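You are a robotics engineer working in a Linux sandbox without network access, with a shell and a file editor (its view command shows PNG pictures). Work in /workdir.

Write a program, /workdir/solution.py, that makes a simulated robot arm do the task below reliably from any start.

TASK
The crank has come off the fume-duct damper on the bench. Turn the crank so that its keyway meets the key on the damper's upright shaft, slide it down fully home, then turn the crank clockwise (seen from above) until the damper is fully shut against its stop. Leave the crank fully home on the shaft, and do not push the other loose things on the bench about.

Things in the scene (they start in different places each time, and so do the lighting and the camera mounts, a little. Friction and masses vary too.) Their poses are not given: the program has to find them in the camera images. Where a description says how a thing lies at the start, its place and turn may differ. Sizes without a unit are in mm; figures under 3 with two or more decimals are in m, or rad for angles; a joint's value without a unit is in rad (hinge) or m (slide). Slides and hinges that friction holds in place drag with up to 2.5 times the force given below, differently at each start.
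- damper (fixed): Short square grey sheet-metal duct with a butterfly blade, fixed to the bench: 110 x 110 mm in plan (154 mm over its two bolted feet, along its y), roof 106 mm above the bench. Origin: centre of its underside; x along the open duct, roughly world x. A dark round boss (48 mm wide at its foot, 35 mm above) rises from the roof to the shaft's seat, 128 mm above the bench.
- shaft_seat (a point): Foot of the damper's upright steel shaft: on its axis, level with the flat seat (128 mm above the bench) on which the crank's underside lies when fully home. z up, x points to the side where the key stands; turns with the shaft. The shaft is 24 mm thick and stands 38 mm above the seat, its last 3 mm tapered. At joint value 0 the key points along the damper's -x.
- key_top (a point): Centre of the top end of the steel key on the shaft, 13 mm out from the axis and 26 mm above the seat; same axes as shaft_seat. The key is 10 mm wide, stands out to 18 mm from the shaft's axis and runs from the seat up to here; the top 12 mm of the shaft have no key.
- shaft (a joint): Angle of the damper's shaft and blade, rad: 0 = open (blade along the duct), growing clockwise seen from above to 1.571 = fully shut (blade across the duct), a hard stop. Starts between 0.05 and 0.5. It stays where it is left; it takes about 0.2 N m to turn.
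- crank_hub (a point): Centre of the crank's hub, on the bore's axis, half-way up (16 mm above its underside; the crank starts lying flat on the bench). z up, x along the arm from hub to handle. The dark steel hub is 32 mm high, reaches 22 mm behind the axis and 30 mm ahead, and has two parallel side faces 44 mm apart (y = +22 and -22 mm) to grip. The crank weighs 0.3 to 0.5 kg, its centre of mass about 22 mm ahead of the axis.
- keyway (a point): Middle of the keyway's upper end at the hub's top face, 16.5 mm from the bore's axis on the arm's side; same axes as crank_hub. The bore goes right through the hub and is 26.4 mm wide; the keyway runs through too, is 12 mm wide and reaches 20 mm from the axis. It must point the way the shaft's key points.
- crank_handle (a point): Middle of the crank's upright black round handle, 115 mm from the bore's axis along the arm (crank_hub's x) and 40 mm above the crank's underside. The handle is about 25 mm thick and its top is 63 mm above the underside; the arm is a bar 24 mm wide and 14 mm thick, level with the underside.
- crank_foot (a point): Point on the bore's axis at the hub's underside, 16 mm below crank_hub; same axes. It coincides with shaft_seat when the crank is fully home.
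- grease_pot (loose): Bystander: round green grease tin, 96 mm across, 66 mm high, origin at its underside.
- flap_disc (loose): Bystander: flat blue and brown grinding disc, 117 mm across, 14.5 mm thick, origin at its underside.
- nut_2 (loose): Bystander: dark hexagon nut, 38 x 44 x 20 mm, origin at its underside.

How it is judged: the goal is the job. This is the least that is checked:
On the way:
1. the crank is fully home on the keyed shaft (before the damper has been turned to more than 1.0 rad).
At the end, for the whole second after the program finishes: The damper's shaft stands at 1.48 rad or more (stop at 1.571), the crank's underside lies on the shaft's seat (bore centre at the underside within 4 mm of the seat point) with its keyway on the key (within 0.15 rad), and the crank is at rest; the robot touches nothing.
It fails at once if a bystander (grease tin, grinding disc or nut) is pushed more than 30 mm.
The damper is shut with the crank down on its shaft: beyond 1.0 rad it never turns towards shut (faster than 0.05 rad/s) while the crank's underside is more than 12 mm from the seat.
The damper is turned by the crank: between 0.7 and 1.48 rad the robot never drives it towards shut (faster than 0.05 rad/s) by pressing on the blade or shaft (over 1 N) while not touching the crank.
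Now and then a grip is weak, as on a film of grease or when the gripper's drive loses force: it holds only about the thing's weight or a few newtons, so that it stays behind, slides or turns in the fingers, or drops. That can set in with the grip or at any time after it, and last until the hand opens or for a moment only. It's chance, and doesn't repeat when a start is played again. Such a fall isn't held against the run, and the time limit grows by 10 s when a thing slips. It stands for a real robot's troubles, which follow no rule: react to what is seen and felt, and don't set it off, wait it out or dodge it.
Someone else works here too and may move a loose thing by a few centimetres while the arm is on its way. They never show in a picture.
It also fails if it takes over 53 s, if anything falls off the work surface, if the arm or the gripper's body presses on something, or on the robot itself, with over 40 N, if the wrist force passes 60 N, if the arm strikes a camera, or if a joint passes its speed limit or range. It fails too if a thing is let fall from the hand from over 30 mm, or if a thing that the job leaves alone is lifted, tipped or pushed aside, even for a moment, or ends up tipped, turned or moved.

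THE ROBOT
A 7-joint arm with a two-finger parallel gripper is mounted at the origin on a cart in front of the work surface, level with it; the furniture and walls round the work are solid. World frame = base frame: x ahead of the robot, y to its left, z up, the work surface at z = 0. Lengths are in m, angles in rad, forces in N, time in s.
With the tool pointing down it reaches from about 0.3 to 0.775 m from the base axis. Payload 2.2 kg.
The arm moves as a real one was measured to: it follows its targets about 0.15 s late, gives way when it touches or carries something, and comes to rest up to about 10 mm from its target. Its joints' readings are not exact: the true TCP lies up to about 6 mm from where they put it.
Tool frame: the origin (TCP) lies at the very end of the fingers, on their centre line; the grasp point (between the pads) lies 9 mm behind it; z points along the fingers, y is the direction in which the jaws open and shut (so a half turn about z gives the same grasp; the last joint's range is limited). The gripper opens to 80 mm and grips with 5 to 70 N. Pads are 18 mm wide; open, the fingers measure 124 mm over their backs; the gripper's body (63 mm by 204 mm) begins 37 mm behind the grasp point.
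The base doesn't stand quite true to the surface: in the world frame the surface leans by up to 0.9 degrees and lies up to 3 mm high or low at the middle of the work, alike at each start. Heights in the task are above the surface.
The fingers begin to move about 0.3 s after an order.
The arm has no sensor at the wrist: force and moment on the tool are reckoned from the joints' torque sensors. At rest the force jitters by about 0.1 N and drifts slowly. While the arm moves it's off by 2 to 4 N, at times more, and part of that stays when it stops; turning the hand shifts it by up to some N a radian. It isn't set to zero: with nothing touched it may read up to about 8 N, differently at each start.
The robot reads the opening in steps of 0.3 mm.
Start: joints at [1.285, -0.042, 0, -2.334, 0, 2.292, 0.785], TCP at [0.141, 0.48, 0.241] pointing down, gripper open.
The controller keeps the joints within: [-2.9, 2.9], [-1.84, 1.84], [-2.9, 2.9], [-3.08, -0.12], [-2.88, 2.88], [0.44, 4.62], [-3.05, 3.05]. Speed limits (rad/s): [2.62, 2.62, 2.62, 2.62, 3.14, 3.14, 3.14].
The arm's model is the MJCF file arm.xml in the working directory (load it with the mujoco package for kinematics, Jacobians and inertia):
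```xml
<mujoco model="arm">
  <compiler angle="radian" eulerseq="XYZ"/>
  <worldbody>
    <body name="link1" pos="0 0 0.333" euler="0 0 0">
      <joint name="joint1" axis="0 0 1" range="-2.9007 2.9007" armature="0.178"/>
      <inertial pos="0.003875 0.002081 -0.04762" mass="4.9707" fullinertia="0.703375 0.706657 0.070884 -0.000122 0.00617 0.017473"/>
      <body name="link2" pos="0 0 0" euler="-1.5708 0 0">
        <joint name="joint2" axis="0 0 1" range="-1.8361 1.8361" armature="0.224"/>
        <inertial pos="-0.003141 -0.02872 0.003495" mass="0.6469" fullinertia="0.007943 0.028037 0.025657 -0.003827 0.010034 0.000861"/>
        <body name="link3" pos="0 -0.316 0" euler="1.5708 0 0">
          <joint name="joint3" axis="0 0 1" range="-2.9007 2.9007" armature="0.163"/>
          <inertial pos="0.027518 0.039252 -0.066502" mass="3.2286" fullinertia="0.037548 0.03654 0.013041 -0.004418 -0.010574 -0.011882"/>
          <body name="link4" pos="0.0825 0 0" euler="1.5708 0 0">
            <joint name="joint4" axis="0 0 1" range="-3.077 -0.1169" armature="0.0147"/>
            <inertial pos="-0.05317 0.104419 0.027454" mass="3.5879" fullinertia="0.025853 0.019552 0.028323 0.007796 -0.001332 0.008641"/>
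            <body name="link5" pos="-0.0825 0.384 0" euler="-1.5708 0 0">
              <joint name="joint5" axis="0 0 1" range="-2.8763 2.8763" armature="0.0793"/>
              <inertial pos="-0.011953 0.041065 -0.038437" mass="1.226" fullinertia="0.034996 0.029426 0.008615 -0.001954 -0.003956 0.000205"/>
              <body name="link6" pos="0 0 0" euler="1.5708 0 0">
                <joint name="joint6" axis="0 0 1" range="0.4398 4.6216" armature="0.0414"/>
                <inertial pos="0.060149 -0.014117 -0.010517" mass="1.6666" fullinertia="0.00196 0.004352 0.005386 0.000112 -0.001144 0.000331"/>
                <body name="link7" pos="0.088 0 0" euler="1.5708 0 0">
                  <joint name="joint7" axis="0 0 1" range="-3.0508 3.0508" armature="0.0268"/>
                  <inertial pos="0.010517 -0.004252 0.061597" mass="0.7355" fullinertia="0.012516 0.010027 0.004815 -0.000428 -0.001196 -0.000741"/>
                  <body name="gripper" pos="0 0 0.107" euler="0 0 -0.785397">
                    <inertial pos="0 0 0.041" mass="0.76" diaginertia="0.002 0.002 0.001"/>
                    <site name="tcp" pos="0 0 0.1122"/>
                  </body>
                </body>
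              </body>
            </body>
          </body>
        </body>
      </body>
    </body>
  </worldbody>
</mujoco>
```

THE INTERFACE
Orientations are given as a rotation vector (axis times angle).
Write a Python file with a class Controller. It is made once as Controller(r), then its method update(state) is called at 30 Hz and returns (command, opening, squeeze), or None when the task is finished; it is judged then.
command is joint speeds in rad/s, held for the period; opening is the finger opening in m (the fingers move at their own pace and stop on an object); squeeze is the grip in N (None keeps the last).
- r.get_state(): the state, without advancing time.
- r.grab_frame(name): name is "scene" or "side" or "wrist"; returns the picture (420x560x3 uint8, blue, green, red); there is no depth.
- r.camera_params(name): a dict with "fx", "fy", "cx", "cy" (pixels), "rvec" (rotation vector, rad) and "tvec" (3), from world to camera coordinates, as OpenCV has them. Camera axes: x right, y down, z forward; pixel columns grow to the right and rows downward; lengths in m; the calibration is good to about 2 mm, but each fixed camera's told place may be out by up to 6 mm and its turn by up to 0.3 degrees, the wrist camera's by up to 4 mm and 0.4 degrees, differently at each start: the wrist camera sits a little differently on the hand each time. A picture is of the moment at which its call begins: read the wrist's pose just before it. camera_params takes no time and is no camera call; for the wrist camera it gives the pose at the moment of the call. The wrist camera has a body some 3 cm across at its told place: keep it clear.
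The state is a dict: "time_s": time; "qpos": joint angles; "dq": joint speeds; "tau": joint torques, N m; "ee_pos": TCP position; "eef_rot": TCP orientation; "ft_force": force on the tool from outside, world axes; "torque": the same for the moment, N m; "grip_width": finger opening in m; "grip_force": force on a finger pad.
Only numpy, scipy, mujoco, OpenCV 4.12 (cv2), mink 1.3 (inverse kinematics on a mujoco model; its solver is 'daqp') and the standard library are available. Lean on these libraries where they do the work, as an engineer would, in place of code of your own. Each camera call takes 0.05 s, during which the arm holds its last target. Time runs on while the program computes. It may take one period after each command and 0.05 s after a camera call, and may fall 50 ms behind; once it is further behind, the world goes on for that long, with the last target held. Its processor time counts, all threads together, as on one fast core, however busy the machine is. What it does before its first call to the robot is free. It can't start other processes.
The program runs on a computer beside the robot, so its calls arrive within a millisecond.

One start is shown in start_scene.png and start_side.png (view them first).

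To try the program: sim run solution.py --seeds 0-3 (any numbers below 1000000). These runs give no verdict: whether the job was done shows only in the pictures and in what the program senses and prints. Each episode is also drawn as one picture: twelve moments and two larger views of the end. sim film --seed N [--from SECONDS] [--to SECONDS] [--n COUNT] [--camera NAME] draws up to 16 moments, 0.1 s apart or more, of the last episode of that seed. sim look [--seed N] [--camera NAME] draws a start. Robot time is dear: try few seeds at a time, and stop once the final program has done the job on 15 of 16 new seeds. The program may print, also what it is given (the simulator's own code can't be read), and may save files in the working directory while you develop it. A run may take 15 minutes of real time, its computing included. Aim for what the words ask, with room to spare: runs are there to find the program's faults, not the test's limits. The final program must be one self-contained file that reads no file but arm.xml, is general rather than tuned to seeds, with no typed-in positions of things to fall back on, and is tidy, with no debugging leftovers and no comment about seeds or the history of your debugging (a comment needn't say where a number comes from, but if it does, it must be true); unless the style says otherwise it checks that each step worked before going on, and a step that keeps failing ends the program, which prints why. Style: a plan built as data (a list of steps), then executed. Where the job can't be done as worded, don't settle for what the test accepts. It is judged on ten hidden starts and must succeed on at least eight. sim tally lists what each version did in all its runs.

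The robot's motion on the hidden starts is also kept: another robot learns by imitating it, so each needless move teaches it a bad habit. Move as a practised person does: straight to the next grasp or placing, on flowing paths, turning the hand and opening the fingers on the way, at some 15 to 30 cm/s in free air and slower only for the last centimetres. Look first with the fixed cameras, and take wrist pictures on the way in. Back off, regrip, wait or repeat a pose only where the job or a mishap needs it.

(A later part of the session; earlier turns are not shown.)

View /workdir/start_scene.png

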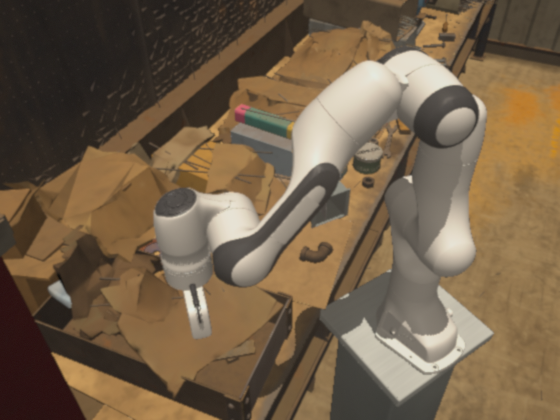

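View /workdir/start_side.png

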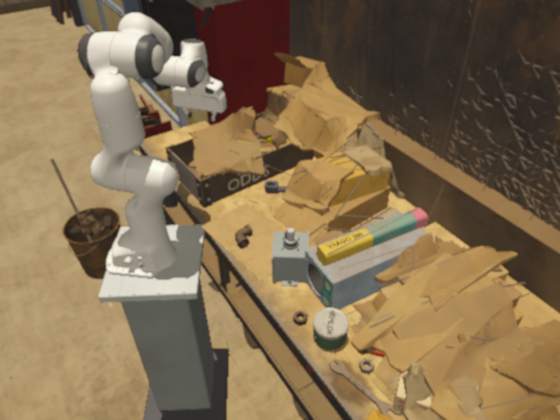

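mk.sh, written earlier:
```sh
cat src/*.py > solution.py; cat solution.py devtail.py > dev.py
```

```bash
cd /workdir && sh mk.sh && wc -l solution.py && cat src/bb_cell.py src/e_job.py
```

```bash
cd /workdir && cat src/a_head.py src/b_shapes.py src/c_vision.py src/d_arm.py
```

```text
1152 solution.py
# ------------------------------------------------------- the fixed work cell

BENCH_LEAN = (-0.015, 0.001)            # about world x and y
BENCH_AXES = frame(yaw=0.6)             # x across the bench, y along it
LANE = (0.30, 0.56, 0.17, 0.42)         # x0, x1, y0, y1: the free strip between the scrap box and the carton
FRONT = (0.30, 0.52, -0.25, 0.15)       # the free bench in front of the robot
IN_REACH = (0.24, 0.58, -0.30, 0.42)


def block(axes, x0, x1, y0, y1, top):
    """An obstacle as a row: centre x, y, yaw, half length, half width, height of its top."""
    centre = apply(axes, [(x0 + x1) / 2, (y0 + y1) / 2, 0])
    return [*centre[:2], yaw_of(axes), (x1 - x0) / 2, (y1 - y0) / 2, top]


FURNITURE = np.array([
    block(BENCH_AXES, 0.25, 1.0, 0.121, 0.60, 0.120),       # scrap box
    block(BENCH_AXES, 0.482, 1.0, -0.27, -0.096, 0.099),    # carton
    block(BENCH_AXES, 0.51, 1.0, -0.26, -0.098, 0.203),     # box on the carton
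    block(BENCH_AXES, 0.36, 1.0, -0.54, -0.39, 0.145)])     # long boxes


def on_bench(x, y, yaw, height=0.0):
    """Pose of a thing that lies square to the bench, `height` above it."""
    return pose_at(np.array([x, y, -0.0027 + BENCH_LEAN[0] * y + height, yaw, *BENCH_LEAN]))


def levelled(pose):
    return pose_at(np.array([*coordinates(pose)[:4], *BENCH_LEAN]))


def gaps(points, blocks):
    """Distance in plan from each point to each block, negative inside."""
    x, y, yaw, half_x, half_y, _ = blocks.T
    dx, dy = points[..., :1] - x, points[..., 1:2] - y
    along = abs(np.cos(yaw) * dx + np.sin(yaw) * dy) - half_x
    across = abs(np.cos(yaw) * dy - np.sin(yaw) * dx) - half_y
    return np.hypot(np.maximum(along, 0), np.maximum(across, 0)) + np.minimum(np.maximum(along, across), 0)


def clearance(places, outline, blocks):
    """For each place: how far the outline stays from every block that reaches up to it."""
    points = placed(places, outline)
    return np.where(blocks[:, 5] + 0.005 > points[..., 2:], gaps(points, blocks), 1.0).min((1, 2))


def safe_heights(places, outline, blocks, margins):
    """For each place: the least height at which the outline passes over every block within its margin."""
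    near = gaps(placed(places, outline), blocks) < margins[:, None, None]
    return np.where(near, blocks[:, 5] + 0.015 - outline[:, 2:], -1.0).max((1, 2))


# Lower outlines of the gripper's body, wrist camera and open fingers, and of the crank.
HAND_OUTLINE = np.vstack([
    path((32, 0, 46), (24, 103, 46), (-24, 103, 46), (-32, 0, 46), (-24, -103, 46), (24, -103, 46), (32, 0, 46),
         step=12),
    [[x * MM, y * MM, 46 * MM, 0, 0, 0] for x, y in product((-24, 24), (-103, 103))],
    arc(69, 23, 72, 22, step=15),
    path((10, 56, 0), (-10, 56, 0), (-10, -56, 0), (10, -56, 0), (10, 56, 0), step=20)])[:, :3]
CRANK_OUTLINE = np.vstack([arc(2, 0, 0, 25, step=20), arc(115, 0, 0, 15, step=15),
                           *(path((22, 22 * s, 0), (110, 12 * s, 0), step=20) for s in (-1, 1))])[:, :3]


# ----------------------------------------------------------------- the job

KEY_ANGLES = np.arange(KEY_STARTS[0] - 0.09, KEY_STARTS[1] + 0.1, 0.03)
CRANK_YAWS = np.arange(24) * np.pi / 12
LOOK_HEIGHT = 0.22
HOVER = SHAFT_TOP + 0.007
TURN_SPEED, CREEP_SPEED = 1.3, 0.3      # rad/s
STIFF_TWIST, JAM_TWIST = 1.2, 2.2       # N m: go on slowly, and do not force it further
UP = np.array([0, 0, 1.0, 0, 0, 0])


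class Mishap(Exception):
    """A step did not work; the message says why."""


class DeadEnd(Mishap):
    """A mishap that trying again would not mend."""


def require(condition, reason):
    if not condition:
        raise Mishap(reason)


def best_fit(fits):
    return max(fits, key=lambda fit: fit.support)


class Job:
    """What is known of the scene, and the actions, checks and remedies. Actions yield once per control period."""

    def __init__(self, robot, arm):
        self.robot, self.arm = robot, arm
        self.mount_fix, self.mount_support = np.eye(4), 0.0
        self.last_picture = -np.inf
        self.damper, self.damper_seen = None, False     # seen: from close by, with the wrist camera
        self.key_votes = np.zeros(len(KEY_ANGLES))
        self.crank, self.crank_known = None, False      # where it lies when not held; unless known, only a hint
        self.sighting = None                            # when, and from how far, the wrist camera last saw it there
        self.grasp, self.grasp_yaw, self.grasp_room, self.planned_for = None, None, None, None
        self.pick = None                                # the hand's coordinates at the grasp
        self.held, self.held_width = None, None         # the crank in the hand's frame, and the opening on it
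        self.hold_unseen = 0                            # pictures in a row that did not show the held crank
        self.stop_felt = False

    # Seeing

    def fixed_view(self, name):
        return View(self.robot.grab_frame(name), self.robot.camera_params(name))

    def picture_due(self, interval):
        return self.arm.time - self.last_picture >= interval

    def wrist_view(self):
        """A wrist picture, and the hand's pose in it. The open fingertips show how the camera sits on the hand."""
        state, params = self.robot.get_state(), self.robot.camera_params("wrist")
        picture = self.robot.grab_frame("wrist")
        self.last_picture = state["time_s"]
        told_hand = frame(state["ee_pos"], tilt=state["eef_rot"]) @ TOOL_TO_HAND
        told_mount = inv(frame(params["tvec"], tilt=params["rvec"]) @ told_hand)
        if self.mount_support < 0.93 and state["grip_width"] > OPEN - MM:
            tips = fit_shape(View(picture, params, pose=self.mount_fix @ told_mount), FINGERTIPS, np.eye(4),
                             [0.003] * 3 + [0.004] * 3)
            if tips.support > max(self.mount_support, 0.6):
                self.mount_fix, self.mount_support = inv(tips.pose) @ self.mount_fix, tips.support
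        hand = self.arm.hand_at(state["qpos"])
        fingers = [(FINGER, hand @ frame(yaw=yaw) @ frame((0, state["grip_width"] / 2, 0))) for yaw in (0, np.pi)]
        return View(picture, params, fingers, hand @ self.mount_fix @ told_mount), hand

    def spot_crank(self, view, area, cell):
        """Search the bench for the crank; returns the fit and how well the outline matched."""
        view.in_the_way.append((DAMPER, self.damper))
        rough, match = search_shape(view, CRANK, area, CRANK_YAWS, cell=cell)
        guess = on_bench(*rough[:2, 3], yaw_of(rough))
        return fit_shape(view, CRANK, guess, [0.005, 0.005, 0.002, 0.02, 0.02, 0.1]), match

    def spot_crank_on_shaft(self, view):
        angle = self.crank_angle(self.crank)
        return best_fit(fit_shape(view, CRANK, shaft_frame(self.damper, angle + turn) @ frame((0, 0, height)),
                                  [0.002, 0.002, 0.002, tilt, tilt, 0.1])
                        for (height, tilt), turn in product(((0, 0.01), (KEY_TOP, 0.08)), (-0.25, 0, 0.25)))

    def watch_crank(self):
        """Follow the loose crank with the wrist camera, and search again if it is not where it was."""
        view, hand = self.wrist_view()
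        at_shaft = self.near_shaft(self.crank)
        fit = fit_shape(view, CRANK, self.crank if at_shaft else levelled(self.crank),
                        [0.004, 0.004, 0.002, 0.01, 0.01, 0.04])
        if fit.count < 80 and self.crank_known:
            return False
        found = fit.support > (0.55 if self.on_shaft(fit.pose) else 0.62)
        if not found and at_shaft:
            fit = self.spot_crank_on_shaft(view)
            found = fit.support > 0.55
        if not found:
            x, y, _ = apply(self.crank, [0.03, 0, 0])
            span = 0.08 if self.crank_known else 0.15
            fit, match = self.spot_crank(view, (x - span, x + span, y - span, y + span), 0.005)
            found = match > 0.45 and fit.support > 0.55
        if not found or fit.count < 80:
            return False
        self.crank, self.crank_known = fit.pose, True
        self.sighting = self.last_picture, np.linalg.norm((hand - fit.pose)[:3, 3])
        return True

    def watch_hold(self):
        """A wrist picture with the crank in the hand: how it is held, and the damper if that is in sight."""
        view, hand = self.wrist_view()
        fit = fit_shape(view, CRANK, hand @ self.held, [0.0015] * 3 + [0.02] * 3)
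        if fit.support < 0.6:
            fit = best_fit([fit] + [fit_shape(view, CRANK, hand @ guess, [0.004] * 3 + [0.1] * 3)
                                    for guess in (self.held, self.grasp.held_square)])
        self.hold_unseen = 0 if fit.support > 0.5 else self.hold_unseen + 1
        if not self.hold_unseen:
            self.held, self.held_width = inv(hand) @ fit.pose, self.arm.width
        if np.linalg.norm((hand - self.damper)[:2, 3]) < 0.17 and self.over_seat()[2] > SHAFT_TOP:
            view.in_the_way.append((CRANK, hand @ self.held))
            self.watch_damper(view)

    def watch_damper(self, view):
        spread = ([0.002, 0.002, 0.002, 0.005, 0.005, 0.02] if self.damper_seen else
                  [0.007, 0.010, 0.003, 0.005, 0.005, 0.04])
        fit = fit_shape(view, DAMPER, levelled(self.damper), spread)
        if fit.support > 0.7 and fit.count > 130:
            self.damper, self.damper_seen = fit.pose, True
            self.key_votes += key_evidence(view, self.damper, KEY_ANGLES)

    # Reckoning. Without an argument, `crank` is the crank in the hand.

    @property
    def key_angle(self):
        """The shaft's angle at the start: the centre of the votes' peak, or mid-range if the key has not shown."""
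        votes = np.convolve(np.pad(self.key_votes, 1, "edge"), [0.3, 0.4, 0.3], "valid")
        if np.ptp(votes) < 2:
            return np.mean(KEY_STARTS)
        near_peak = abs(KEY_ANGLES - KEY_ANGLES[votes.argmax()]) < 0.1
        weights = np.maximum(votes - votes.max() + 0.3 * np.ptp(votes), 0) * near_peak
        return np.clip(np.average(KEY_ANGLES, weights=weights), *KEY_STARTS)

    def on_damper(self, crank=None):
        return inv(self.damper) @ (self.arm.hand @ self.held if crank is None else crank)

    def over_seat(self, crank=None):
        """The crank's foot, measured from the seat."""
        return self.on_damper(crank)[:3, 3]

    def crank_angle(self, crank=None):
        """The shaft angle at which the key points the way the crank does."""
        return wrap(np.pi - yaw_of(self.on_damper(crank)))

    def near_shaft(self, crank=None):
        x, y, z = self.over_seat(crank)
        return np.hypot(x, y) < 0.05 and z > -0.02

    def on_shaft(self, crank=None):
        x, y, z = self.over_seat(crank)
        return np.hypot(x, y) < 0.006 and -0.015 < z < SHAFT_TOP - 0.006

    def blocks(self):
        seat = self.damper[2, 3]
        return np.vstack([FURNITURE, block(self.damper, -0.055, 0.055, -0.064, 0.064, seat - 0.02),
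                          block(self.damper, -0.024, 0.024, -0.024, 0.024, seat + SHAFT_TOP)])

    def hand_for(self, angle, height=0.0):
        """The hand's coordinates that hold the crank `height` above the seat, turned to a shaft angle."""
        half_shut = wrap(yaw_of(shaft_frame(self.damper, HALF_SHUT) @ inv(self.held)), mid_yaw(self.damper[:3, 3]))
        return coordinates(shaft_frame(self.damper, angle) @ frame((0, 0, height)) @ inv(self.held), half_shut)

    def plan_pick(self, blocks):
        """Set the hand's place for the grasp, which is chosen anew when the crank turns out to lie elsewhere."""
        crank = levelled(self.crank)
        place = coordinates(crank, 0 if self.planned_for is None else self.planned_for[3])
        if self.planned_for is None or level_distance(place, self.planned_for) > 0.002:
            self.planned_for = place
            self.grasp, self.grasp_yaw, self.grasp_room = choose_grasp(
                crank, self.damper, blocks, self.arm.target[3], 0.0 if self.sighting else 0.01)
        require(self.grasp_room > 0 or not self.sighting, "there is no room for the hand beside the crank")
        self.pick = coordinates(crank @ self.grasp.open_hand, self.grasp_yaw)

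    # Moving

    def periods(self, seconds, reason):
        """Yields the time since its start, and gives up after so many seconds."""
        start = self.arm.time
        while True:
            require(self.arm.time < start + seconds, reason)
            yield self.arm.time - start

    def fly(self, goal, blocks, funnel, room=0.02, sink=CRUISE):
        """One period of the way to `goal`: straight in plan, over the blocks, and down into a funnel.

        `funnel` is pairs of distance from the goal and height to keep above it;
        `room` is how near to a block the goal itself lies.
        """
        arm = self.arm
        outline = HAND_OUTLINE if self.held is None else np.vstack([HAND_OUTLINE, apply(self.held, CRANK_OUTLINE)])
        distance = level_distance(goal, arm.target)
        shares = np.linspace(0, 1, 2 + min(int(distance / 0.008), 40))
        left = distance * (1 - shares)
        way = arm.target + shares[:, None] * (goal - arm.target)
        floors = np.maximum(safe_heights(way, outline, blocks, np.minimum(room - 0.003 + left / 2, 0.02)),
                            goal[2] + np.interp(left, *np.transpose(funnel)))
        too_low = np.flatnonzero(floors - np.clip(left, 0.005, 0.012) > arm.target[2])
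        free_run = distance * shares[max(too_low[0] - 1, 0)] if len(too_low) else np.inf
        arm.steer(np.array([*goal[:2], floors.max(), *goal[3:]]), sink, free_run)

    def lower(self, goal, speed=0.045):
        """Sink gently towards `goal` until the held crank stops or the goal is reached."""
        arm, pressing = self.arm, 0
        for _ in self.periods(5, "the crank does not come to rest"):
            self.require_hold()
            arm.trimming = LEVEL * (self.over_seat()[2] > SHAFT_TOP)
            arm.steer(goal, sink=speed)
            arm.limit_press(0.01)
            pressing = pressing + 1 if arm.actual[2] - arm.target[2] > 0.006 or arm.target[2] < goal[2] + MM else 0
            if pressing > 5 and arm.moved_in(0.13)[2] > -0.0005:
                return
            yield

    def feel(self, on_key):
        """Press lightly and twist to and fro (on the key) or circle (on the shaft's end) until the crank sinks."""
        arm = self.arm
        centre, height, angle = arm.actual.copy(), arm.actual[2], self.crank_angle()
        arm.trimming = False
        way = 1 if angle < np.mean(KEY_STARTS) else -1
        reason = "the keyway does not find the key" if on_key else "the bore does not find the shaft"
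        for t in self.periods(5.5 if on_key else 3, reason):
            self.require_hold()
            if on_key:
                twist = way * np.interp(t, [0.1, 0.6, 1.6, 3.2, 5.3], [0, 0.2, -0.2, 0.5, -0.45])
                arm.target = centre + self.hand_for(angle + twist) - self.hand_for(angle)
            else:
                arm.target = centre + min(0.006 * t, 0.01) * np.array([np.cos(7 * t), np.sin(7 * t), 0, 0, 0, 0])
            arm.target[2] = arm.actual[2] - 0.004
            if arm.actual[2] < height - (0.0015 if on_key else 0.003):
                return
            yield

    def let_go(self):
        arm = self.arm
        if self.held is not None:
            self.crank, self.held = arm.hand @ self.held, None
        arm.opening, place = OPEN, arm.target.copy()
        for _ in self.periods(2, "the fingers do not open"):
            if arm.width > self.grasp.width + 0.014:
                return
            arm.steer(place)
            yield

    # Actions

    def survey(self):
        """Find the damper, and as much of the crank as shows, from the side camera."""
        view = self.fixed_view("side")
        rough, _ = search_shape(view, DAMPER, FRONT, np.linspace(-0.45, 0.45, 7), SEAT_HEIGHT, 0.005)
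        fit = fit_shape(view, DAMPER, on_bench(*rough[:2, 3], yaw_of(rough), SEAT_HEIGHT),
                        [0.005, 0.005, 0.001, 0.003, 0.003, 0.08])
        require(fit.support > 0.6, "the damper is not to be seen")
        self.damper = fit.pose
        fit, match = self.spot_crank(view, LANE, 0.006)
        self.crank, self.crank_known = fit.pose, match > 0.42 and fit.support > 0.58
        yield

    def reach(self):
        """Bring the open hand down around the hub, following the crank with the wrist camera."""
        arm = self.arm
        arm.trimming, self.planned_for, self.sighting = True, None, None
        hopeful_until = np.inf
        for _ in self.periods(12, "the hand does not get to the crank"):
            if self.picture_due(0.27) and np.linalg.norm((arm.hand - self.crank)[:2, 3]) < 0.24:
                self.watch_crank()
            # Loose paper can hide the crank for the last few centimetres.
            sure = self.sighting and (self.last_picture - self.sighting[0] < 0.4 or self.sighting[1] < 0.14)
            blocks = FURNITURE if self.on_shaft(self.crank) else self.blocks()
            if self.crank_known:
                self.plan_pick(blocks)
                goal = self.pick
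                stay_up = 0.16 if not self.sighting else 0.09 if not sure else 0.03 * (arm.width < OPEN - 0.004)
                self.fly(goal, blocks, [(0.003, stay_up), (0.02, max(stay_up, 0.06)), (0.25, 0.22)],
                         self.grasp_room, sink=0.04 + 2.2 * max(arm.target[2] - goal[2], 0))
                if not stay_up and abs(arm.actual[2] - goal[2]) < 0.006 and level_distance(arm.actual, goal) < 0.005:
                    return
            else:
                goal = np.array([*apply(self.crank, [0.03, 0, 0])[:2], LOOK_HEIGHT, arm.target[3], 0, 0])
                self.fly(goal, self.blocks(), [(0, 0), (0.05, -0.1)])
            if sure or level_distance(arm.target, goal) > 0.01:
                hopeful_until = np.inf
            hopeful_until = min(hopeful_until, arm.time + 1.3)
            require(arm.time < hopeful_until, "the crank is not to be seen")
            require(arm.shortfall[2] > -0.013 or arm.velocity[2] > 0, "the hand came down on something")
            yield

    def grip(self):
        arm = self.arm
        arm.opening = 0.0
        widths = deque(maxlen=4)
        for _ in self.periods(2.5, "the fingers do not close"):
            arm.steer(self.pick, sink=0.05)
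            arm.trimming = arm.width > OPEN - 0.005
            widths.append(arm.width)
            if arm.width < OPEN - 0.01 and np.ptp(widths) < 0.0007:
                break
            yield
        require(HUB_WIDTH - 0.003 < arm.width < self.grasp.width + 0.006, "the fingers are not on the hub")
        self.held, self.held_width, self.hold_unseen = self.grasp.held, arm.width, 0
        self.watch_hold()

    def carry(self):
        """Lift the crank out, swing it past the key for a look, and bring its bore just over the shaft."""
        arm = self.arm
        if self.on_shaft():
            return
        arm.trimming, peeking = True, True
        for _ in self.periods(10, "the crank does not get over the shaft"):
            self.require_hold()
            goal = self.hand_for(self.key_angle, HOVER)
            distance = level_distance(arm.target, goal)
            if distance > level_distance(arm.target, self.pick) + 0.1:
                self.require_firm_grip()
            if self.picture_due(0.2 if distance < 0.13 else 0.35):
                self.watch_hold()
                self.require_deep_grip()
                require(self.hold_unseen < 5, "the crank is not to be seen in the fingers")
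            if peeking and arm.target[2] < self.pick[2] + 0.03:
                arm.steer(arm.target + 0.2 * UP)
            elif peeking:
                peek = goal + [*apply(frame(yaw=goal[3]), (*self.grasp.grip.peek, 0.04)), 0, 0, 0]
                self.fly(peek, self.blocks(), [(0, 0), (0.15, -0.2)])
                peeking = not (self.damper_seen and level_distance(arm.target, peek) < 0.02)
            else:
                self.fly(goal, FURNITURE, [(0.002, 0), (0.05, 0.04)], sink=0.05 + 2.5 * abs(arm.target[2] - goal[2]))
                x, y, z = self.over_seat()
                if np.hypot(x, y) < 0.0015 and z < HOVER + 0.006 and distance < 0.003 and not self.hold_unseen:
                    return
            yield

    def slide_home(self):
        """Lower the crank; where it stops short, feel for the bore or the key."""
        arm = self.arm
        angle = self.crank_angle() if self.over_seat()[2] < KEY_TOP - 0.005 else self.key_angle
        shift = np.zeros(6)
        for _ in range(4):
            yield from self.lower(self.hand_for(angle, -0.011) + shift)
            self.watch_hold()
            height = self.over_seat()[2]
            if height < 0.003:
                return
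            yield from self.feel(on_key=height < SHAFT_TOP - 0.006)
            angle = self.crank_angle()
            shift[:2] = (arm.actual - self.hand_for(angle))[:2]
        raise Mishap("the crank sticks on the shaft")

    def turn(self):
        """Turn the crank clockwise about the shaft, keeping it down, until the stop is felt."""
        arm = self.arm
        arm.trimming = False
        angle, speed, top_speed, creeping_from = self.crank_angle(), 0.0, TURN_SPEED, np.inf
        unloaded, drags = arm.twist, deque([arm.twist], maxlen=12)
        shift = (arm.actual - self.hand_for(angle)) * [1, 1, 1, 0, 0, 0] - 0.003 * UP
        for t in self.periods(8, "the damper does not turn"):
            require(abs(arm.width - self.held_width) < 0.003, "the crank turns in the fingers")
            stalled = arm.moved_in(0.13)[3] > -0.008 and arm.shortfall[3] < -0.04
            self.stop_felt = self.crank_angle() > SHUT + 0.04 and (stalled or arm.twist > np.median(drags) + 0.45)
            if self.stop_felt or self.crank_angle() > SHUT + PLAY + 0.08:
                break
            if top_speed > CREEP_SPEED and arm.twist > unloaded + STIFF_TWIST:
                angle, speed, top_speed, creeping_from = self.crank_angle(), 0.0, CREEP_SPEED, t + 0.5
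            if t > creeping_from and arm.twist > unloaded + JAM_TWIST:
                raise DeadEnd(f"something blocks the blade at about {self.crank_angle() - PLAY:.2f} rad")
            speed = min(speed + 5 * DT, np.clip(4 * (SHUT + PLAY - angle), CREEP_SPEED, top_speed))
            angle += speed * DT
            arm.target = self.hand_for(angle) + shift
            drags.append(arm.twist)
            yield
        arm.relax()
        yield

    def ease_back(self):
        """Turn back through the play, which leaves the shaft on its stop and the keyway square on the key."""
        arm = self.arm
        goal = arm.actual + self.hand_for(SHUT + 0.02) - self.hand_for(self.crank_angle())
        for _ in self.periods(2, "the crank does not turn back"):
            arm.steer(goal)
            if self.crank_angle() < SHUT + 0.07:
                return
            yield

    def withdraw(self):
        arm = self.arm
        yield from self.let_go()
        arm.trimming = True
        goal = arm.target + 0.06 * UP
        for _ in self.periods(3, "the hand does not lift"):
            arm.steer(goal)
            if arm.actual[2] > goal[2] - 0.004:
                return
            yield

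    # Checks

    def require_hold(self):
        require(self.arm.width > HUB_WIDTH - 0.006, "the crank slipped out of the fingers")

    def require_firm_grip(self):
        require(self.arm.pad_force > SQUEEZE / 4, "the grip is weak")

    def require_deep_grip(self):
        fingertips = inv(self.held)[2, 3]
        require(fingertips < HUB_HEIGHT - 0.006 and self.held[2, 2] > np.cos(0.3), "the crank has slid in the fingers")

    def check_grip(self):
        self.require_firm_grip()
        self.require_deep_grip()

    def check_home(self):
        require(not self.hold_unseen, "the crank is not to be seen in the fingers")
        require(self.on_shaft() and self.over_seat()[2] < 0.003, "the crank is not down on its seat")

    def check_shut(self):
        self.watch_hold()
        self.check_home()
        require(self.crank_angle() > SHUT + (0.04 if self.stop_felt else PLAY - 0.02), "the damper is not shut")

    def check_done(self):
        require(self.watch_crank(), "the crank is not to be seen on the shaft")
        require(self.on_shaft(self.crank) and self.over_seat(self.crank)[2] < 0.004, "the crank is off its seat")
        require(-0.07 < self.crank_angle(self.crank) - SHUT < 0.11, "the keyway is not square on the key")

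    # Remedies

    def look_again(self):
        """Stop, and take a new hint of the crank's place from the fixed cameras."""
        self.arm.relax()
        fit, _ = max((self.spot_crank(self.fixed_view(name), IN_REACH, 0.006) for name in ("side", "scene")),
                     key=lambda found: found[0].support * found[1])
        if not self.sighting:
            self.crank = fit.pose
        self.crank_known = False
        yield

    def free_the_hand(self):
        """Put the crank down if it still hangs in the fingers, and open them."""
        arm = self.arm
        arm.relax()
        lifted = self.held is not None and not (self.near_shaft() and self.over_seat()[2] < SHAFT_TOP - 0.004)
        if lifted and arm.width > HUB_WIDTH - 0.006:
            with suppress(Mishap):
                yield from self.put_back()
        if lifted and level_distance(arm.actual, self.pick) < 0.02:
            self.held = None
        arm.relax()
        yield from self.let_go()
        self.crank_known = False

    def put_back(self):
        arm = self.arm
        arm.trimming = True
        hang = min(apply(self.held, CRANK_OUTLINE)[:, 2].min() + self.grasp.grip.height, 0.0)
        above = self.pick + (0.015 - hang + 0.03 * bool(self.hold_unseen)) * UP
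        for _ in self.periods(6, "the crank does not get back"):
            self.require_hold()
            if arm.target[2] < above[2] + 0.005 and level_distance(arm.target, above) < 0.004:
                break
            self.fly(above, self.blocks(), [(0.004, 0), (0.02, 0.04)], self.grasp_room,
                     sink=0.05 + 2.5 * abs(arm.target[2] - above[2]))
            yield
        yield from self.lower(self.pick - 0.002 * UP)


# ---------------------------------------------------------------- the plan

@dataclass
class Step:
    name: str
    action: Callable
    check: Callable | None      # for what the action does not itself make sure of
    remedy: Callable | None     # after a failure, before going back
    go_back_to: str
    tries: int = 3


def build_plan(job):
    look, reach = "look over the bench", "reach for the crank"
    return [
        Step(look, job.survey, None, None, look),
        Step(reach, job.reach, None, job.look_again, reach),
        Step("grip the hub", job.grip, job.check_grip, job.free_the_hand, reach),
        Step("carry the crank to the shaft", job.carry, None, job.free_the_hand, reach),
        Step("slide the crank home", job.slide_home, job.check_home, job.free_the_hand, reach),
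        Step("turn the damper shut", job.turn, job.check_shut, job.free_the_hand, reach),
        Step("centre the keyway on the key", job.ease_back, None, job.free_the_hand, reach),
        Step("let go and withdraw", job.withdraw, job.check_done, job.free_the_hand, reach),
    ]


class Controller:
    def __init__(self, robot):
        self.robot, self.arm = robot, Arm()
        self.job = Job(robot, self.arm)
        self.progress = self.execute(build_plan(self.job))

    def execute(self, plan):
        names = [step.name for step in plan]
        index, failures = 0, dict.fromkeys(names, 0)
        while index < len(plan):
            step = plan[index]
            try:
                yield from step.action()
                if step.check:
                    step.check()
                print(f"{self.arm.time:5.1f} s  done: {step.name}")
                index += 1
            except Mishap as mishap:
                print(f"{self.arm.time:5.1f} s  could not {step.name}: {mishap}")
                failures[step.name] += 1
                if step.remedy:
                    yield from step.remedy()
                require(failures[step.name] < step.tries and not isinstance(mishap, DeadEnd),
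                        f"could not {step.name}: {mishap}")
                index = names.index(step.go_back_to)
        job = self.job
        print(f"The damper is shut. The crank's foot is {np.linalg.norm(job.over_seat(job.crank)) / MM:.1f} mm "
              f"from the seat and its keyway points to {job.crank_angle(job.crank):.2f} rad, as the camera sees it.")

    def update(self, state):
        self.arm.sense(state)
        try:
            next(self.progress)
        except StopIteration:
            return None
        except Mishap as mishap:
            print(f"Giving up: {mishap}")
            return None
        return self.arm.command(self.robot.get_state()["time_s"])
```

```text
"""Fit the crank on the damper's keyed shaft and turn the damper shut.

The crank and the damper are found by matching their shapes to the camera
pictures. The job itself is the list of steps in `build_plan`, which
`Controller` carries out, checking each step before it goes on.
Lengths are in m and angles in rad, apart from the shapes, which are in mm.
"""
from collections import deque
from contextlib import suppress
from dataclasses import dataclass
from itertools import product
from typing import Callable

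import cv2
import mink
import mujoco
import numpy as np
from scipy.spatial.transform import Rotation

cv2.setNumThreads(1)

DT = 1 / 30
MM = 1e-3


# ---------------------------------------------------------------- geometry

def frame(position=(0, 0, 0), yaw=0.0, tilt=(0, 0, 0)):
    """Pose matrix: turned by `yaw` about z, then by the rotation vector `tilt` in its own axes."""
    pose = np.eye(4)
    pose[:3, :3] = (Rotation.from_rotvec([0, 0, yaw]) * Rotation.from_rotvec(tilt)).as_matrix()
    pose[:3, 3] = position
    return pose


def apply(pose, points):
    return np.asarray(points) @ pose[:3, :3].T + pose[:3, 3]


def yaw_of(pose):
    return np.arctan2(pose[1, 0], pose[0, 0])


def wrap(angle, centre=0.0):
    """The same direction, within half a turn of `centre`."""
    return (angle - centre + np.pi) % (2 * np.pi) - np.pi + centre


def unit(vectors):
    return vectors / (np.linalg.norm(vectors, axis=-1, keepdims=True) + 1e-12)


def coordinates(pose, near_yaw=0.0):
    """A pose as x, y, z, yaw and the lean of its z axis about world x and y."""
    lean = unit(np.cross([0, 0, 1], pose[:3, 2])) * np.arccos(np.clip(pose[2, 2], -1, 1))
    return np.array([*pose[:3, 3], wrap(yaw_of(frame(tilt=-lean) @ pose), near_yaw), *lean[:2]])


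def pose_at(coords):
    return frame(coords[:3], tilt=(*coords[4:], 0)) @ frame(yaw=coords[3])


def placed(places, points):
    """Points carried to each of many level places (rows of x, y, z, yaw)."""
    cos, sin = np.cos(places[:, 3:4]), np.sin(places[:, 3:4])
    x, y, z = points.T
    return places[:, None, :3] + np.stack([cos * x - sin * y, sin * x + cos * y, z + 0 * cos], axis=2)


inv = np.linalg.inv


# ------------------------------------------------------------------ shapes

def path(*corners, step=2.5):
    """Edge samples (point and tangent) along straight lines from corner to corner."""
    samples = []
    for a, b in zip(np.array(corners[:-1], float), np.array(corners[1:], float)):
        count = max(1, round(np.linalg.norm(b - a) / step))
        samples += [[*(a + (b - a) * (i + 0.5) / count) * MM, *unit(b - a)] for i in range(count)]
    return np.array(samples)


def arc(x, y, z, radius, start=0, end=360, step=2.5):
    """Edge samples along a level arc, from `start` to `end` degrees."""
    count = max(6, round(np.radians(end - start) * radius / step))
    angles = np.radians(start + (end - start) * (np.arange(count) + 0.5) / count)
    return np.array([[(x + radius * np.cos(a)) * MM, (y + radius * np.sin(a)) * MM, z * MM,
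                      -np.sin(a), np.cos(a), 0] for a in angles])


class Shape:
    """A rigid thing as a camera sees it: solids that hide what lies behind, and edges to match.

    boxes are (x0, x1, y0, y1, z0, z1); posts are upright cylinders (x, y, radius, z0, z1).
    """

    def __init__(self, boxes=(), posts=(), edges=()):
        spec = mujoco.MjSpec()
        for box in np.reshape(boxes, (-1, 3, 2)) * MM:
            spec.worldbody.add_geom(type=mujoco.mjtGeom.mjGEOM_BOX, pos=box.mean(1),
                                    size=np.ptp(box, axis=1) / 2)
        for x, y, radius, z0, z1 in np.reshape(posts, (-1, 5)) * MM:
            spec.worldbody.add_geom(type=mujoco.mjtGeom.mjGEOM_CYLINDER, pos=[x, y, (z0 + z1) / 2],
                                    size=[radius, (z1 - z0) / 2, 0])
        self.model = spec.compile()
        self.data = mujoco.MjData(self.model)
        mujoco.mj_forward(self.model, self.data)
        self.posts = posts
        self.edges = np.vstack(edges)

    def ranges(self, eye, points):
        """How far each ray from `eye` through a point runs before it meets a solid."""
        count = len(points)
        found = np.zeros(count)
        mujoco.mj_multiRay(self.model, self.data, np.array(eye), unit(points - eye).ravel(), None, 1, -1,
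                           np.zeros(count, np.int32), found, None, count, 10.0)
        return np.where(found < 0, np.inf, found)

    def hides(self, eye, points):
        return self.ranges(eye, points) < np.linalg.norm(points - eye, axis=1) - 1.5 * MM

    def seen_from(self, eye):
        """Visible edge points, the way across each edge, and +1 or -1 where that way leaves or enters the outline."""
        edges = [self.edges]
        for x, y, radius, z0, z1 in self.posts:
            dx, dy = eye[0] / MM - x, eye[1] / MM - y
            if np.hypot(dx, dy) > 1.5 * radius and z1 - z0 > 10:
                for side in (-1, 1):
                    a = np.arctan2(dy, dx) + side * np.arccos(radius / np.hypot(dx, dy))
                    foot = x + radius * np.cos(a), y + radius * np.sin(a)
                    edges.append(path((*foot, z0), (*foot, z1)))
        edges = np.vstack(edges)
        edges = edges[~self.hides(eye, edges[:, :3])]
        points, across = edges[:, :3], np.cross(edges[:, 3:], unit(edges[:, :3] - eye))
        distinct = np.linalg.norm(across, axis=1) > 0.2
        points, across = points[distinct], unit(across[distinct])
        ahead, behind = (np.isinf(self.ranges(eye, points + side * MM * across)) for side in (1, -1))
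        return points, across, ahead.astype(int) - behind


# Origin at crank_foot. The arm's long edges are rounded, so they show a little inside its thickness.
CRANK = Shape(
    boxes=[(0, 30, -22, 22, 0, 32), (30, 115, -11.9, 11.9, 1.7, 12.3)],
    posts=[(0, 0, 22, 0, 32), (115, 0, 15, 0, 14), (115, 0, 12, 14, 57)],
    edges=[arc(0, 0, 32, 22, 90, 270), arc(0, 0, 0, 22, 90, 270), arc(0, 0, 32, 13.2, 30, 330, step=2),
           path((0, 22, 32), (30, 22, 32), (30, -22, 32), (0, -22, 32), step=2),
           path((12, 6, 32), (20, 6, 32), (20, -6, 32), (12, -6, 32), step=2),
           arc(115, 0, 14, 15, -125, 125, step=4), arc(115, 0, 0, 15, -125, 125, step=4),
           path((30, -10, 14), (30, 10, 14))]
    + [path((0, 22 * s, 0), (30, 22 * s, 0), (30, 12 * s, 0), step=2) for s in (-1, 1)]
    + [path((30, 11.9 * s, z), (105, 11.9 * s, z), step=3) for s in (-1, 1) for z in (1.7, 12.3)]
    + [path((30, 22 * s, 0), (30, 22 * s, 32)) for s in (-1, 1)])

# Origin at shaft_seat, axes as the damper's.
DAMPER = Shape(
    boxes=[(-55, 55, -55, 55, -128, -22), (-55, -50, -63.3, 63.3, -128, -22), (50, 55, -63.3, 63.3, -128, -22),
           (-25, 25, -77, 77, -128, -124)],
    posts=[(0, 0, 24, -22, -16.5), (0, 0, 17.5, -16.5, 0), (0, 0, 12, 0, 35)],
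    edges=[arc(0, 0, -16.5, 24), arc(0, 0, 0, 17.6, step=2), arc(0, 0, 0, 12),
           arc(0, 0, 35, 12), arc(0, 0, 38, 9.6)]
    + [path((55 * s, -63, -22), (55 * s, 63, -22), step=3) for s in (-1, 1)]
    + [path((-50, 55 * s, z), (50, 55 * s, z), step=step) for s in (-1, 1) for z, step in ((-22, 3), (-128, 8))]
    + [path((-25, 55 * s, -124), (-25, 76.5 * s, -124), (25, 76.5 * s, -124), (25, 55 * s, -124), step=6)
       for s in (-1, 1)]
    + [path((55 * s, 63.3 * t, -128), (55 * s, 63.3 * t, -22), step=6) for s, t in product((-1, 1), repeat=2)]
    + [arc(23.4 * s, 23.4 * t, -20.7, 3.3) for s, t in product((-1, 1), repeat=2)])

# Origin and axes as shaft_seat.
KEY = Shape(
    boxes=[(11, 18, -5, 5, 0, 26)],
    edges=[path((11, 5, z), (18, 5, z), (18, -5, z), (11, -5, z), step=1) for z in (0, 26)]
    + [path((x, y, 0), (x, y, 26), step=1.5) for x, y in product((11, 18), (-5, 5))])

# The hand's frame is the tool's, turned over about x so that z points up.
TOOL_TO_HAND = np.diag([1.0, -1, -1, 1])

# The edges of the wide-open fingers that the wrist camera sees, in the hand's frame.
FINGERTIPS = Shape(edges=[
    path((9, 53.6, 15), (9, 53.7, 1.85), (9, 40, 1.9), step=0.7), path((9, 48.6, 3), (9, 48.5, 15), step=0.7),
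    path((9, 55, 16.9), (9, 59.3, 22.5), step=0.7), path((9, 47.1, 17.5), (9, 42.7, 28.7), step=0.7),
    path((9, -39.5, 1.9), (9, -47, 1.9), step=0.5),
    path((-2.5, -40.5, -1.9), (-5.5, -40.5, -1.6), (-7.7, -40.5, 0.2), (-8.6, -40.5, 3.3), step=0.4)])

# One finger; origin at the end of its pad's face, y pointing outwards.
FINGER = Shape(
    boxes=[(-9, 9, 0, 14, -1, 17), (-10, 10, 0, 20, 17, 24), (-11, 11, 0, 27, 24, 46)],
    edges=[path((x, 0, -1), (x, 14, -1), (x, 27, 30), (x, 0, 30)) for x in (-10, 10)])

SHAFT_TOP, KEY_TOP = 0.038, 0.026       # above the seat
SEAT_HEIGHT = 0.128
HUB_WIDTH, HUB_HEIGHT = 0.044, 0.032
SHUT = 1.571
PLAY = 0.15                             # how far the crank can lead the key that it drives
KEY_STARTS = (0.05, 0.5)
HALF_SHUT = 0.87                        # the middle of the crank's whole swing


# ------------------------------------------------------------------ vision

GUESSES = np.random.default_rng(0).standard_normal((1500, 6))


def warmth(bgr):
    """About 0.4 on the orange bench and its paper, lit or in shadow, and about 0 on steel."""
    return (bgr[..., 2] - bgr[..., 0]) / (bgr[..., 2] + bgr[..., 0] + 4)


def greyness(bgr):
    return np.clip((0.29 - warmth(bgr)) / 0.16, 0, 1)


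def sample(image, pixels, **border):
    return cv2.remap(image, pixels.astype(np.float32), None, cv2.INTER_LINEAR, **border)


class View:
    """One picture, its camera, and the known things (shape, pose) that may stand in the way."""

    def __init__(self, picture, params, in_the_way=(), pose=None):
        self.image = cv2.GaussianBlur(picture.astype(np.float32), (0, 0), 0.7)
        self.focal = np.array([params["fx"], params["fy"]])
        self.centre = np.array([params["cx"], params["cy"]])
        self.from_world = frame(params["tvec"], tilt=params["rvec"]) if pose is None else inv(pose)
        self.in_the_way = list(in_the_way)

    @property
    def eye(self):
        return inv(self.from_world)[:3, 3]

    def project(self, points, pose=np.eye(4)):
        local = apply(self.from_world @ pose, points)
        return local[..., :2] / np.maximum(local[..., 2:], 0.01) * self.focal + self.centre

    def edges(self, shape, pose):
        """The shape's edge points that show in this picture, as `Shape.seen_from` gives them."""
        points, across, outline = shape.seen_from(apply(inv(pose), self.eye))
        pixels = self.project(points, pose)
        shown = np.all((pixels > 4) & (pixels < np.array(self.image.shape[1::-1]) - 5), axis=1)
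        for other, other_pose in self.in_the_way:
            eye = apply(inv(other_pose), self.eye)
            for side in (-1, 1):
                beside = points + side * 1.5 * MM * across
                shown &= ~other.hides(eye, apply(inv(other_pose) @ pose, beside))
        return points[shown], across[shown], outline[shown]

    def profiles(self, points, across, pose, reach):
        """Colours along a line across each edge, `reach` pixels either way, and that line's direction."""
        pixels = self.project(points, pose)
        normal = unit(self.project(points + 0.1 * MM * across, pose) - pixels)
        lines = pixels[:, None] + np.arange(-reach, reach + 1)[:, None] * normal[:, None]
        along = (normal[:, ::-1] * [1, -1])[:, None]
        colours = sum(sample(self.image, lines + k * along, borderMode=cv2.BORDER_REPLICATE) for k in (-2, 0, 2))
        return colours / 3, normal


def edge_peaks(colours, outline):
    """Along each profile: how much every pixel looks like an edge of a steel thing, and that edge's exact offset."""
    slope = np.linalg.norm(colours[:, 2:] - colours[:, :-2], axis=2)
    before, here, after = slope[:, 1:-3], slope[:, 2:-2], slope[:, 3:-1]
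    contrast = (here / (colours[:, 3:-3].mean(2) + 60)) ** 2
    grey = greyness(colours)
    near, far = grey[:, :-6], grey[:, 6:]
    to_bench = np.clip((near - far) * outline[:, None], 0, 1)
    score = (contrast / (contrast + 0.006) * np.maximum(np.maximum(near, far), 0.1)
             * np.where(outline[:, None] != 0, 0.6 + 0.7 * to_bench, 1 - 0.6 * abs(near - far)))
    score *= (here >= before) & (here > after)
    fraction = 0.5 * (before - after) / np.minimum(before - 2 * here + after, -1e-6)
    return score, np.arange(here.shape[1]) - here.shape[1] // 2 + np.clip(fraction, -0.5, 0.5)


@dataclass
class Fit:
    pose: np.ndarray
    support: float = 0.0    # share of the visible edge points, the outline's above all, that lie on an edge
    count: int = 0          # number of visible edge points


def fit_shape(view, shape, guess, spread):
    """Move the shape from `guess` until its edges lie on the picture's.

    `spread` is the guess's uncertainty: shift along and turn about the shape's own x, y and z.
    """
    spread = np.asarray(spread, float)
    fit, moved = Fit(guess), np.zeros(6)
    for wide in (True, False, False):
        points, across, outline = view.edges(shape, fit.pose)
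        if len(points) < 25:
            return Fit(guess)
        pixels = view.project(points, fit.pose)
        nudged = np.stack([view.project(points, fit.pose @ frame(d[:3], tilt=d[3:])) - pixels
                           for d in np.diag(spread) * 1e-3], axis=2) * 1e3
        reach = int(np.clip(2.5 * np.median(np.linalg.norm(nudged, axis=(1, 2))), 8, 60)) if wide else 8
        colours, normal = view.profiles(points, across, fit.pose, reach + 3)
        slopes = np.einsum("ni,nij->nj", normal, nudged)
        score, offset = edge_peaks(colours, outline)
        rows = np.arange(len(points))

        def settle(step, widths):
            for width in widths:
                miss = offset - (slopes @ step)[:, None]
                pull = score * np.exp(-0.5 * np.minimum((miss / width) ** 2, 40))
                best = pull.argmax(1)
                weighted = slopes.T * pull[rows, best] / (5 * width ** 2)
                step = np.linalg.solve(weighted @ slopes + np.eye(6), weighted @ offset[rows, best] - moved)
            return pull[rows, best].sum() - np.sum((moved + step) ** 2), step, pull[rows, best]

        if wide:
            slack = reach / 10 + 1
            near_edge = cv2.GaussianBlur(cv2.dilate(score.astype(np.float32), np.ones((1, int(slack) | 1))),
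                                         (0, 1), slack / 2)
            columns = np.clip(np.rint(GUESSES @ slopes.T).astype(int) + reach, 0, 2 * reach)
            starts = GUESSES[np.argsort(-near_edge[rows, columns].sum(1))[:5]]
            tries = [settle(start, np.geomspace(slack, 1.5, 4)) for start in (np.zeros(6), *starts)]
            _, step, pull = max(tries, key=lambda result: result[0])
        else:
            _, step, pull = settle(np.zeros(6), (2.0, 1.4, 1.0))
        moved = moved + step
        fit = Fit(fit.pose @ frame(step[:3] * spread[:3], tilt=step[3:] * spread[3:]),
                  np.average(pull > 0.2, weights=np.where(outline, 1, 0.35)), len(points))
    return fit


def search_shape(view, shape, area, yaws, height=0.0, cell=0.004):
    """Best level pose on the free bench in `area` (x0, x1, y0, y1): grey inside the outline, bench outside.

    Returns the pose and the match, which is 1 for a whole, clean outline.
    """
    grey = greyness(view.image)
    for other, pose in view.in_the_way:
        hull = cv2.convexHull(np.clip(view.project(other.edges[:, :3], pose), -2000, 2000).astype(np.int32))
        cv2.fillConvexPoly(grey, hull, 0.5)
    pad = int(0.15 / cell)
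    xs, ys = (np.arange(-pad, int((high - low) / cell) + pad) * cell + low for low, high in (area[:2], area[2:]))
    nx, ny = len(xs) - 2 * pad, len(ys) - 2 * pad
    grid = np.stack(np.meshgrid(xs, ys, [height], indexing="ij"), -1)[:, :, 0]
    middle = np.array([np.mean(area[:2]), np.mean(area[2:]), height])
    taken = gaps(grid[pad:-pad, pad:-pad], FURNITURE).min(-1) < 0.01
    levels, best = {}, (-np.inf, None)
    for yaw in yaws:
        turn = frame(yaw=yaw)
        points, across, outline = shape.seen_from(apply(inv(turn), view.eye - middle))
        chosen = np.flatnonzero(outline)[::3]
        total = np.float32(-1000) * taken
        for side in (-1, 1):
            probes = apply(turn, points[chosen] + side * 1.2 * cell * (across * outline[:, None])[chosen])
            for i, j, k in np.rint(probes / [cell, cell, 2 * cell]).astype(int):
                if k not in levels:
                    levels[k] = sample(grey, view.project(grid + [0, 0, 2 * cell * k]), borderValue=0.5)
                total -= side * levels[k][pad + i:pad + i + nx, pad + j:pad + j + ny]
        i, j = np.unravel_index(total.argmax(), total.shape)
        if total[i, j] / len(chosen) > best[0]:
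            best = total[i, j] / len(chosen), frame(grid[pad + i, pad + j], yaw)
    return best[1], best[0]


def shaft_frame(damper, angle):
    """Pose of shaft_seat, and of a crank that is fully home, at this shaft angle."""
    return damper @ frame(yaw=np.pi - angle)


def key_evidence(view, damper, angles):
    """For each shaft angle: how much darker the picture is just inside the key's outline than just outside."""
    evidence = np.zeros(len(angles))
    for i, angle in enumerate(angles):
        pose = shaft_frame(damper, angle)
        points, across, outline = view.edges(KEY, pose)
        in_damper = apply(inv(damper) @ pose, points)
        shown = (outline != 0) & ~DAMPER.hides(apply(inv(damper), view.eye), in_damper)
        if shown.any():
            colours, _ = view.profiles(points[shown], across[shown] * outline[shown, None], pose, 2)
            light = np.log(colours.mean(2) + 5)
            evidence[i] = np.clip(light[:, 3:].mean(1) - light[:, :2].mean(1), -0.2, 0.3).sum()
    return evidence


# --------------------------------------------------------------------- arm

JOINT_OFFSETS = np.array([0, 0, 0, 0, 0.024, 0, 0.006])     # true angle minus reading, from hand-eye calibration
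JOINT_SPEEDS = np.array([2.0, 2.0, 2.0, 2.0, 2.4, 2.4, 2.6])
LAGS = (0.14, 0.19, 0.24)              # the arm is at about the mean of its targets this long ago
# The arm's springs, dampers and friction, fitted to logged motion: per joint, and at the wrist (shift, turn).
JOINT_SPRINGS, WRIST_SPRINGS = np.diag([38.4, 13.5, 57.4, 17.7, 25, 43, 8.1]), np.diag([934] * 3 + [13.9] * 3)
JOINT_DAMPERS, WRIST_DAMPERS = np.diag([5.6, 4.1, 7.9, 7, 3.5, 3.9, 1]), np.diag([37] * 3 + [1.6] * 3)
JOINT_FRICTION = np.array([0.87, 1.43, 0.82, 0.79, 0.72, 1.27, 0.33])
EVEN_LAG = 0.107                        # s; the joints' differing damper lags are evened out to this
SCALE = np.array([1, 1, 1, 0.14, 0.14, 0.14])               # m per unit of each coordinate
LEVEL = np.array([1, 1, 0, 1, 1, 1])
CRUISE, BRAKING, ACCELERATION = 0.29, 0.7, 1.3
TRIM_GAIN = 3.2                         # per s, at rest
TRIM_LIMITS = np.array([0.012, 0.012, 0.014, 0.06, 0.06, 0.06])
YAW_RANGE = 2.97                        # either side of mid_yaw
OPEN, SQUEEZE = 0.08, 70.0


def mid_yaw(position):
    """The hand's yaw over this position when the last joint is in the middle of its range."""
    return np.arctan2(position[..., 1], position[..., 0]) + np.pi / 4


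def level_distance(a, b):
    """Distance between coordinates, counting turns but not height."""
    return np.linalg.norm((a - b) * SCALE * LEVEL, axis=-1)


def arrival_speed(distance):
    """Speed from which the hand brakes smoothly to rest over this distance."""
    tail = BRAKING / 10
    return np.sqrt(2 * BRAKING * distance + tail ** 2) - tail


class Arm:
    """Makes the hand follow `target` (see `coordinates`), trimming out sag and joint friction."""

    def __init__(self):
        model = mujoco.MjModel.from_xml_path("arm.xml")
        self.measured, self.commanded = mink.Configuration(model), mink.Configuration(model)
        self.reach = mink.FrameTask("tcp", "site", position_cost=1.0, orientation_cost=0.5)
        self.elbow_up = mink.PostureTask(model, cost=[0, 0, 0.02, 0, 0, 0, 0])
        self.elbow_up.set_target(np.zeros(7))
        self.limits = [mink.ConfigurationLimit(model, min_distance_from_limits=0.04),
                       mink.VelocityLimit(model, {f"joint{i + 1}": v for i, v in enumerate(JOINT_SPEEDS)})]
        self.velocity, self.trim = np.zeros(6), np.zeros(6)
        self.trimming = True
        self.pace, self.drag, self.lead = np.zeros(7), np.zeros(7), np.zeros(7)
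        self.opening = OPEN
        self.target = None
        self.targets, self.track = deque(maxlen=20), deque(maxlen=30)

    def hand_at(self, joints):
        self.measured.update(joints + JOINT_OFFSETS)
        return self.measured.get_transform_frame_to_world("tcp", "site").as_matrix() @ TOOL_TO_HAND

    def sense(self, state):
        self.time, self.twist = state["time_s"], state["torque"][2]
        self.width, self.pad_force = state["grip_width"], state["grip_force"]
        self.hand = self.hand_at(state["qpos"])
        if self.target is None:
            self.commanded.update(self.measured.q)
            self.target = coordinates(self.hand, mid_yaw(self.hand[:3, 3]))
            self.targets.append([self.time, *self.target])
        self.actual = coordinates(self.hand, self.target[3])
        self.track.append([self.time, *self.actual])
        self.shortfall = self.recall(self.targets, LAGS).mean(0) - self.actual

    def recall(self, record, ages):
        """Coordinates from a timed record, as they were so many seconds ago."""
        times, *columns = np.transpose(record)
        return np.transpose([np.interp(self.time - np.asarray(ages), times, column) for column in columns])

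    def moved_in(self, seconds):
        return self.actual - self.recall(self.track, seconds)

    def steer(self, goal, sink=CRUISE, free_run=np.inf):
        """One period towards `goal`, sinking no faster than `sink` and able to stop within `free_run`."""
        gap = (goal - self.target) * SCALE
        wanted = unit(gap * LEVEL) * min(CRUISE, arrival_speed(min(np.linalg.norm(gap * LEVEL), free_run)))
        wanted[2] = np.clip(np.sign(gap[2]) * arrival_speed(abs(gap[2])), -sink, CRUISE)
        wanted /= max(1, np.linalg.norm(wanted[:3]) / CRUISE)
        change = wanted - self.velocity
        self.velocity += change / max(1, np.linalg.norm(change) / (ACCELERATION * DT))
        self.target = self.target + self.velocity * DT / SCALE

    def limit_press(self, depth):
        """The arm is a spring of about 1.4 N per mm: keep its target no more than `depth` below the hand."""
        self.target[2] = max(self.target[2], self.actual[2] - depth)

    def relax(self):
        """Stop pushing on whatever is touched."""
        self.target, self.velocity = self.actual.copy(), np.zeros(6)

    def lead_for(self, speeds):
        """How far ahead of the path each joint's target must run to beat friction and to lag like all the others."""
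        self.pace += 0.35 * (speeds - self.pace)
        self.drag = np.clip(self.drag + self.pace * DT / 0.003, -1, 1)
        wrist = self.commanded.get_frame_jacobian("link7", "body")
        springs = JOINT_SPRINGS + wrist.T @ WRIST_SPRINGS @ wrist
        dampers = JOINT_DAMPERS + wrist.T @ WRIST_DAMPERS @ wrist
        return np.linalg.solve(springs, dampers @ self.pace + 0.6 * JOINT_FRICTION * self.drag) - EVEN_LAG * self.pace

    def command(self, now):
        self.targets.append([now + DT, *self.target])
        gain = self.trimming * TRIM_GAIN / (1 + (np.linalg.norm(self.moved_in(0.1) * SCALE) / 0.018) ** 2)
        self.trim = np.clip(self.trim + gain * DT * self.shortfall, -TRIM_LIMITS, TRIM_LIMITS)
        self.reach.set_target(mink.SE3.from_matrix(pose_at(self.target + self.trim) @ TOOL_TO_HAND))
        speeds = mink.solve_ik(self.commanded, [self.reach, self.elbow_up], DT, "daqp", damping=1e-6,
                               limits=self.limits)
        self.commanded.integrate_inplace(speeds, DT)
        change = 0.6 * (self.lead_for(speeds) - self.lead)
        self.lead += change
        return speeds + change / DT, self.opening, SQUEEZE


# ------------------------------------------------------------------ grasps

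@dataclass(frozen=True)
class Grip:
    """A way to hold the hub from above."""
    turn: float             # the hand's yaw on the crank
    height: float           # of the fingertips above the crank's underside
    stations: tuple         # where along the crank the hand may be centred, best first
    cost: float
    peek: tuple             # the key shows best from this far off the shaft, in the hand's x and y


GRIPS = [
    Grip(0.0, 0.015, (0.019, 0.011), 0.0, (0.012, -0.048)),     # by the sides, camera over the arm
    Grip(np.pi, 0.015, (0.019, 0.011), 0.0, (-0.03, 0.03)),     # by the sides, camera behind the bore
    Grip(-np.pi / 2, 0.019, (0.004,), 0.3, (-0.01, 0.045))]     # by the ends, one finger over the arm
HUB_RIM = np.vstack([arc(0, 0, 0, 22, 90, 270, step=0.5),
                     path((0, 22, 0), (30, 22, 0), (30, -22, 0), (0, -22, 0), step=0.5)])[:, :3]


class Grasp:
    """A grip that may be skewed, or come down off centre, to keep the hand away from a wall."""

    def __init__(self, grip, station, skew, offset):
        self.grip = grip
        centred = frame((station, 0, grip.height), grip.turn + skew)
        rim = apply(inv(centred), HUB_RIM)
        between_pads, near_pads = (rim[abs(rim[:, 0]) < reach, 1] for reach in (0.009, 0.012))
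        middle = (between_pads.max() + between_pads.min()) / 2
        self.width = np.ptp(between_pads)
        self.open_hand = centred @ frame((0, middle + offset, 0))       # the hand on the crank, before closing
        self.held = inv(centred @ frame((0, middle, 0)))                # the crank in the hand, after closing
        self.held_square = inv(frame((station, 0, grip.height), grip.turn))
        self.finger_room = OPEN / 2 - abs(near_pads - middle - offset).max()
        self.cost = grip.cost + 5 * abs(skew) + 25 * abs(offset) + 25 * (grip.stations[0] - station)


GRASPS = [grasp for grip in GRIPS
          for station, skew, offset in product(grip.stations, np.linspace(-0.48, 0.48, 9), np.arange(-4, 5) * 0.003)
          if (grasp := Grasp(grip, station, skew, offset)).finger_room > 0.0045]
GRASP_PLACES = np.array([coordinates(grasp.open_hand)[:4] for grasp in GRASPS])
GRASP_COSTS = np.array([grasp.cost for grasp in GRASPS])


def choose_grasp(crank, damper, blocks, hand_yaw, doubt):
    """The plainest grasp that keeps the hand off the blocks and lets the wrist do the whole job with little turning.

    Returns the grasp, the hand's yaw for it and the room it leaves. `doubt` is extra room to prefer.
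    """
    places = np.c_[apply(crank, GRASP_PLACES[:, :3]), GRASP_PLACES[:, 3] + yaw_of(crank)]
    places[:, 3] = wrap(places[:, 3], mid_yaw(places))
    room = clearance(places, HAND_OUTLINE, blocks)
    middle = mid_yaw(damper[:3, 3])
    half_shut = wrap(yaw_of(shaft_frame(damper, HALF_SHUT)) + GRASP_PLACES[:, 3], middle)
    overreach = np.maximum(abs(places[:, 3] - mid_yaw(places)), abs(half_shut - middle) + HALF_SHUT) - YAW_RANGE
    turning = abs(places[:, 3] - hand_yaw) + abs(half_shut + HALF_SHUT - np.mean(KEY_STARTS) - places[:, 3])
    cost = (GRASP_COSTS + 0.25 * turning + 100 * np.maximum(overreach, 0)
            + 50 * np.maximum(0.014 + doubt - room, 0) + 600 * np.maximum(0.007 - room, 0))
    best = cost.argmin()
    return GRASPS[best], places[best, 3], room[best]
```

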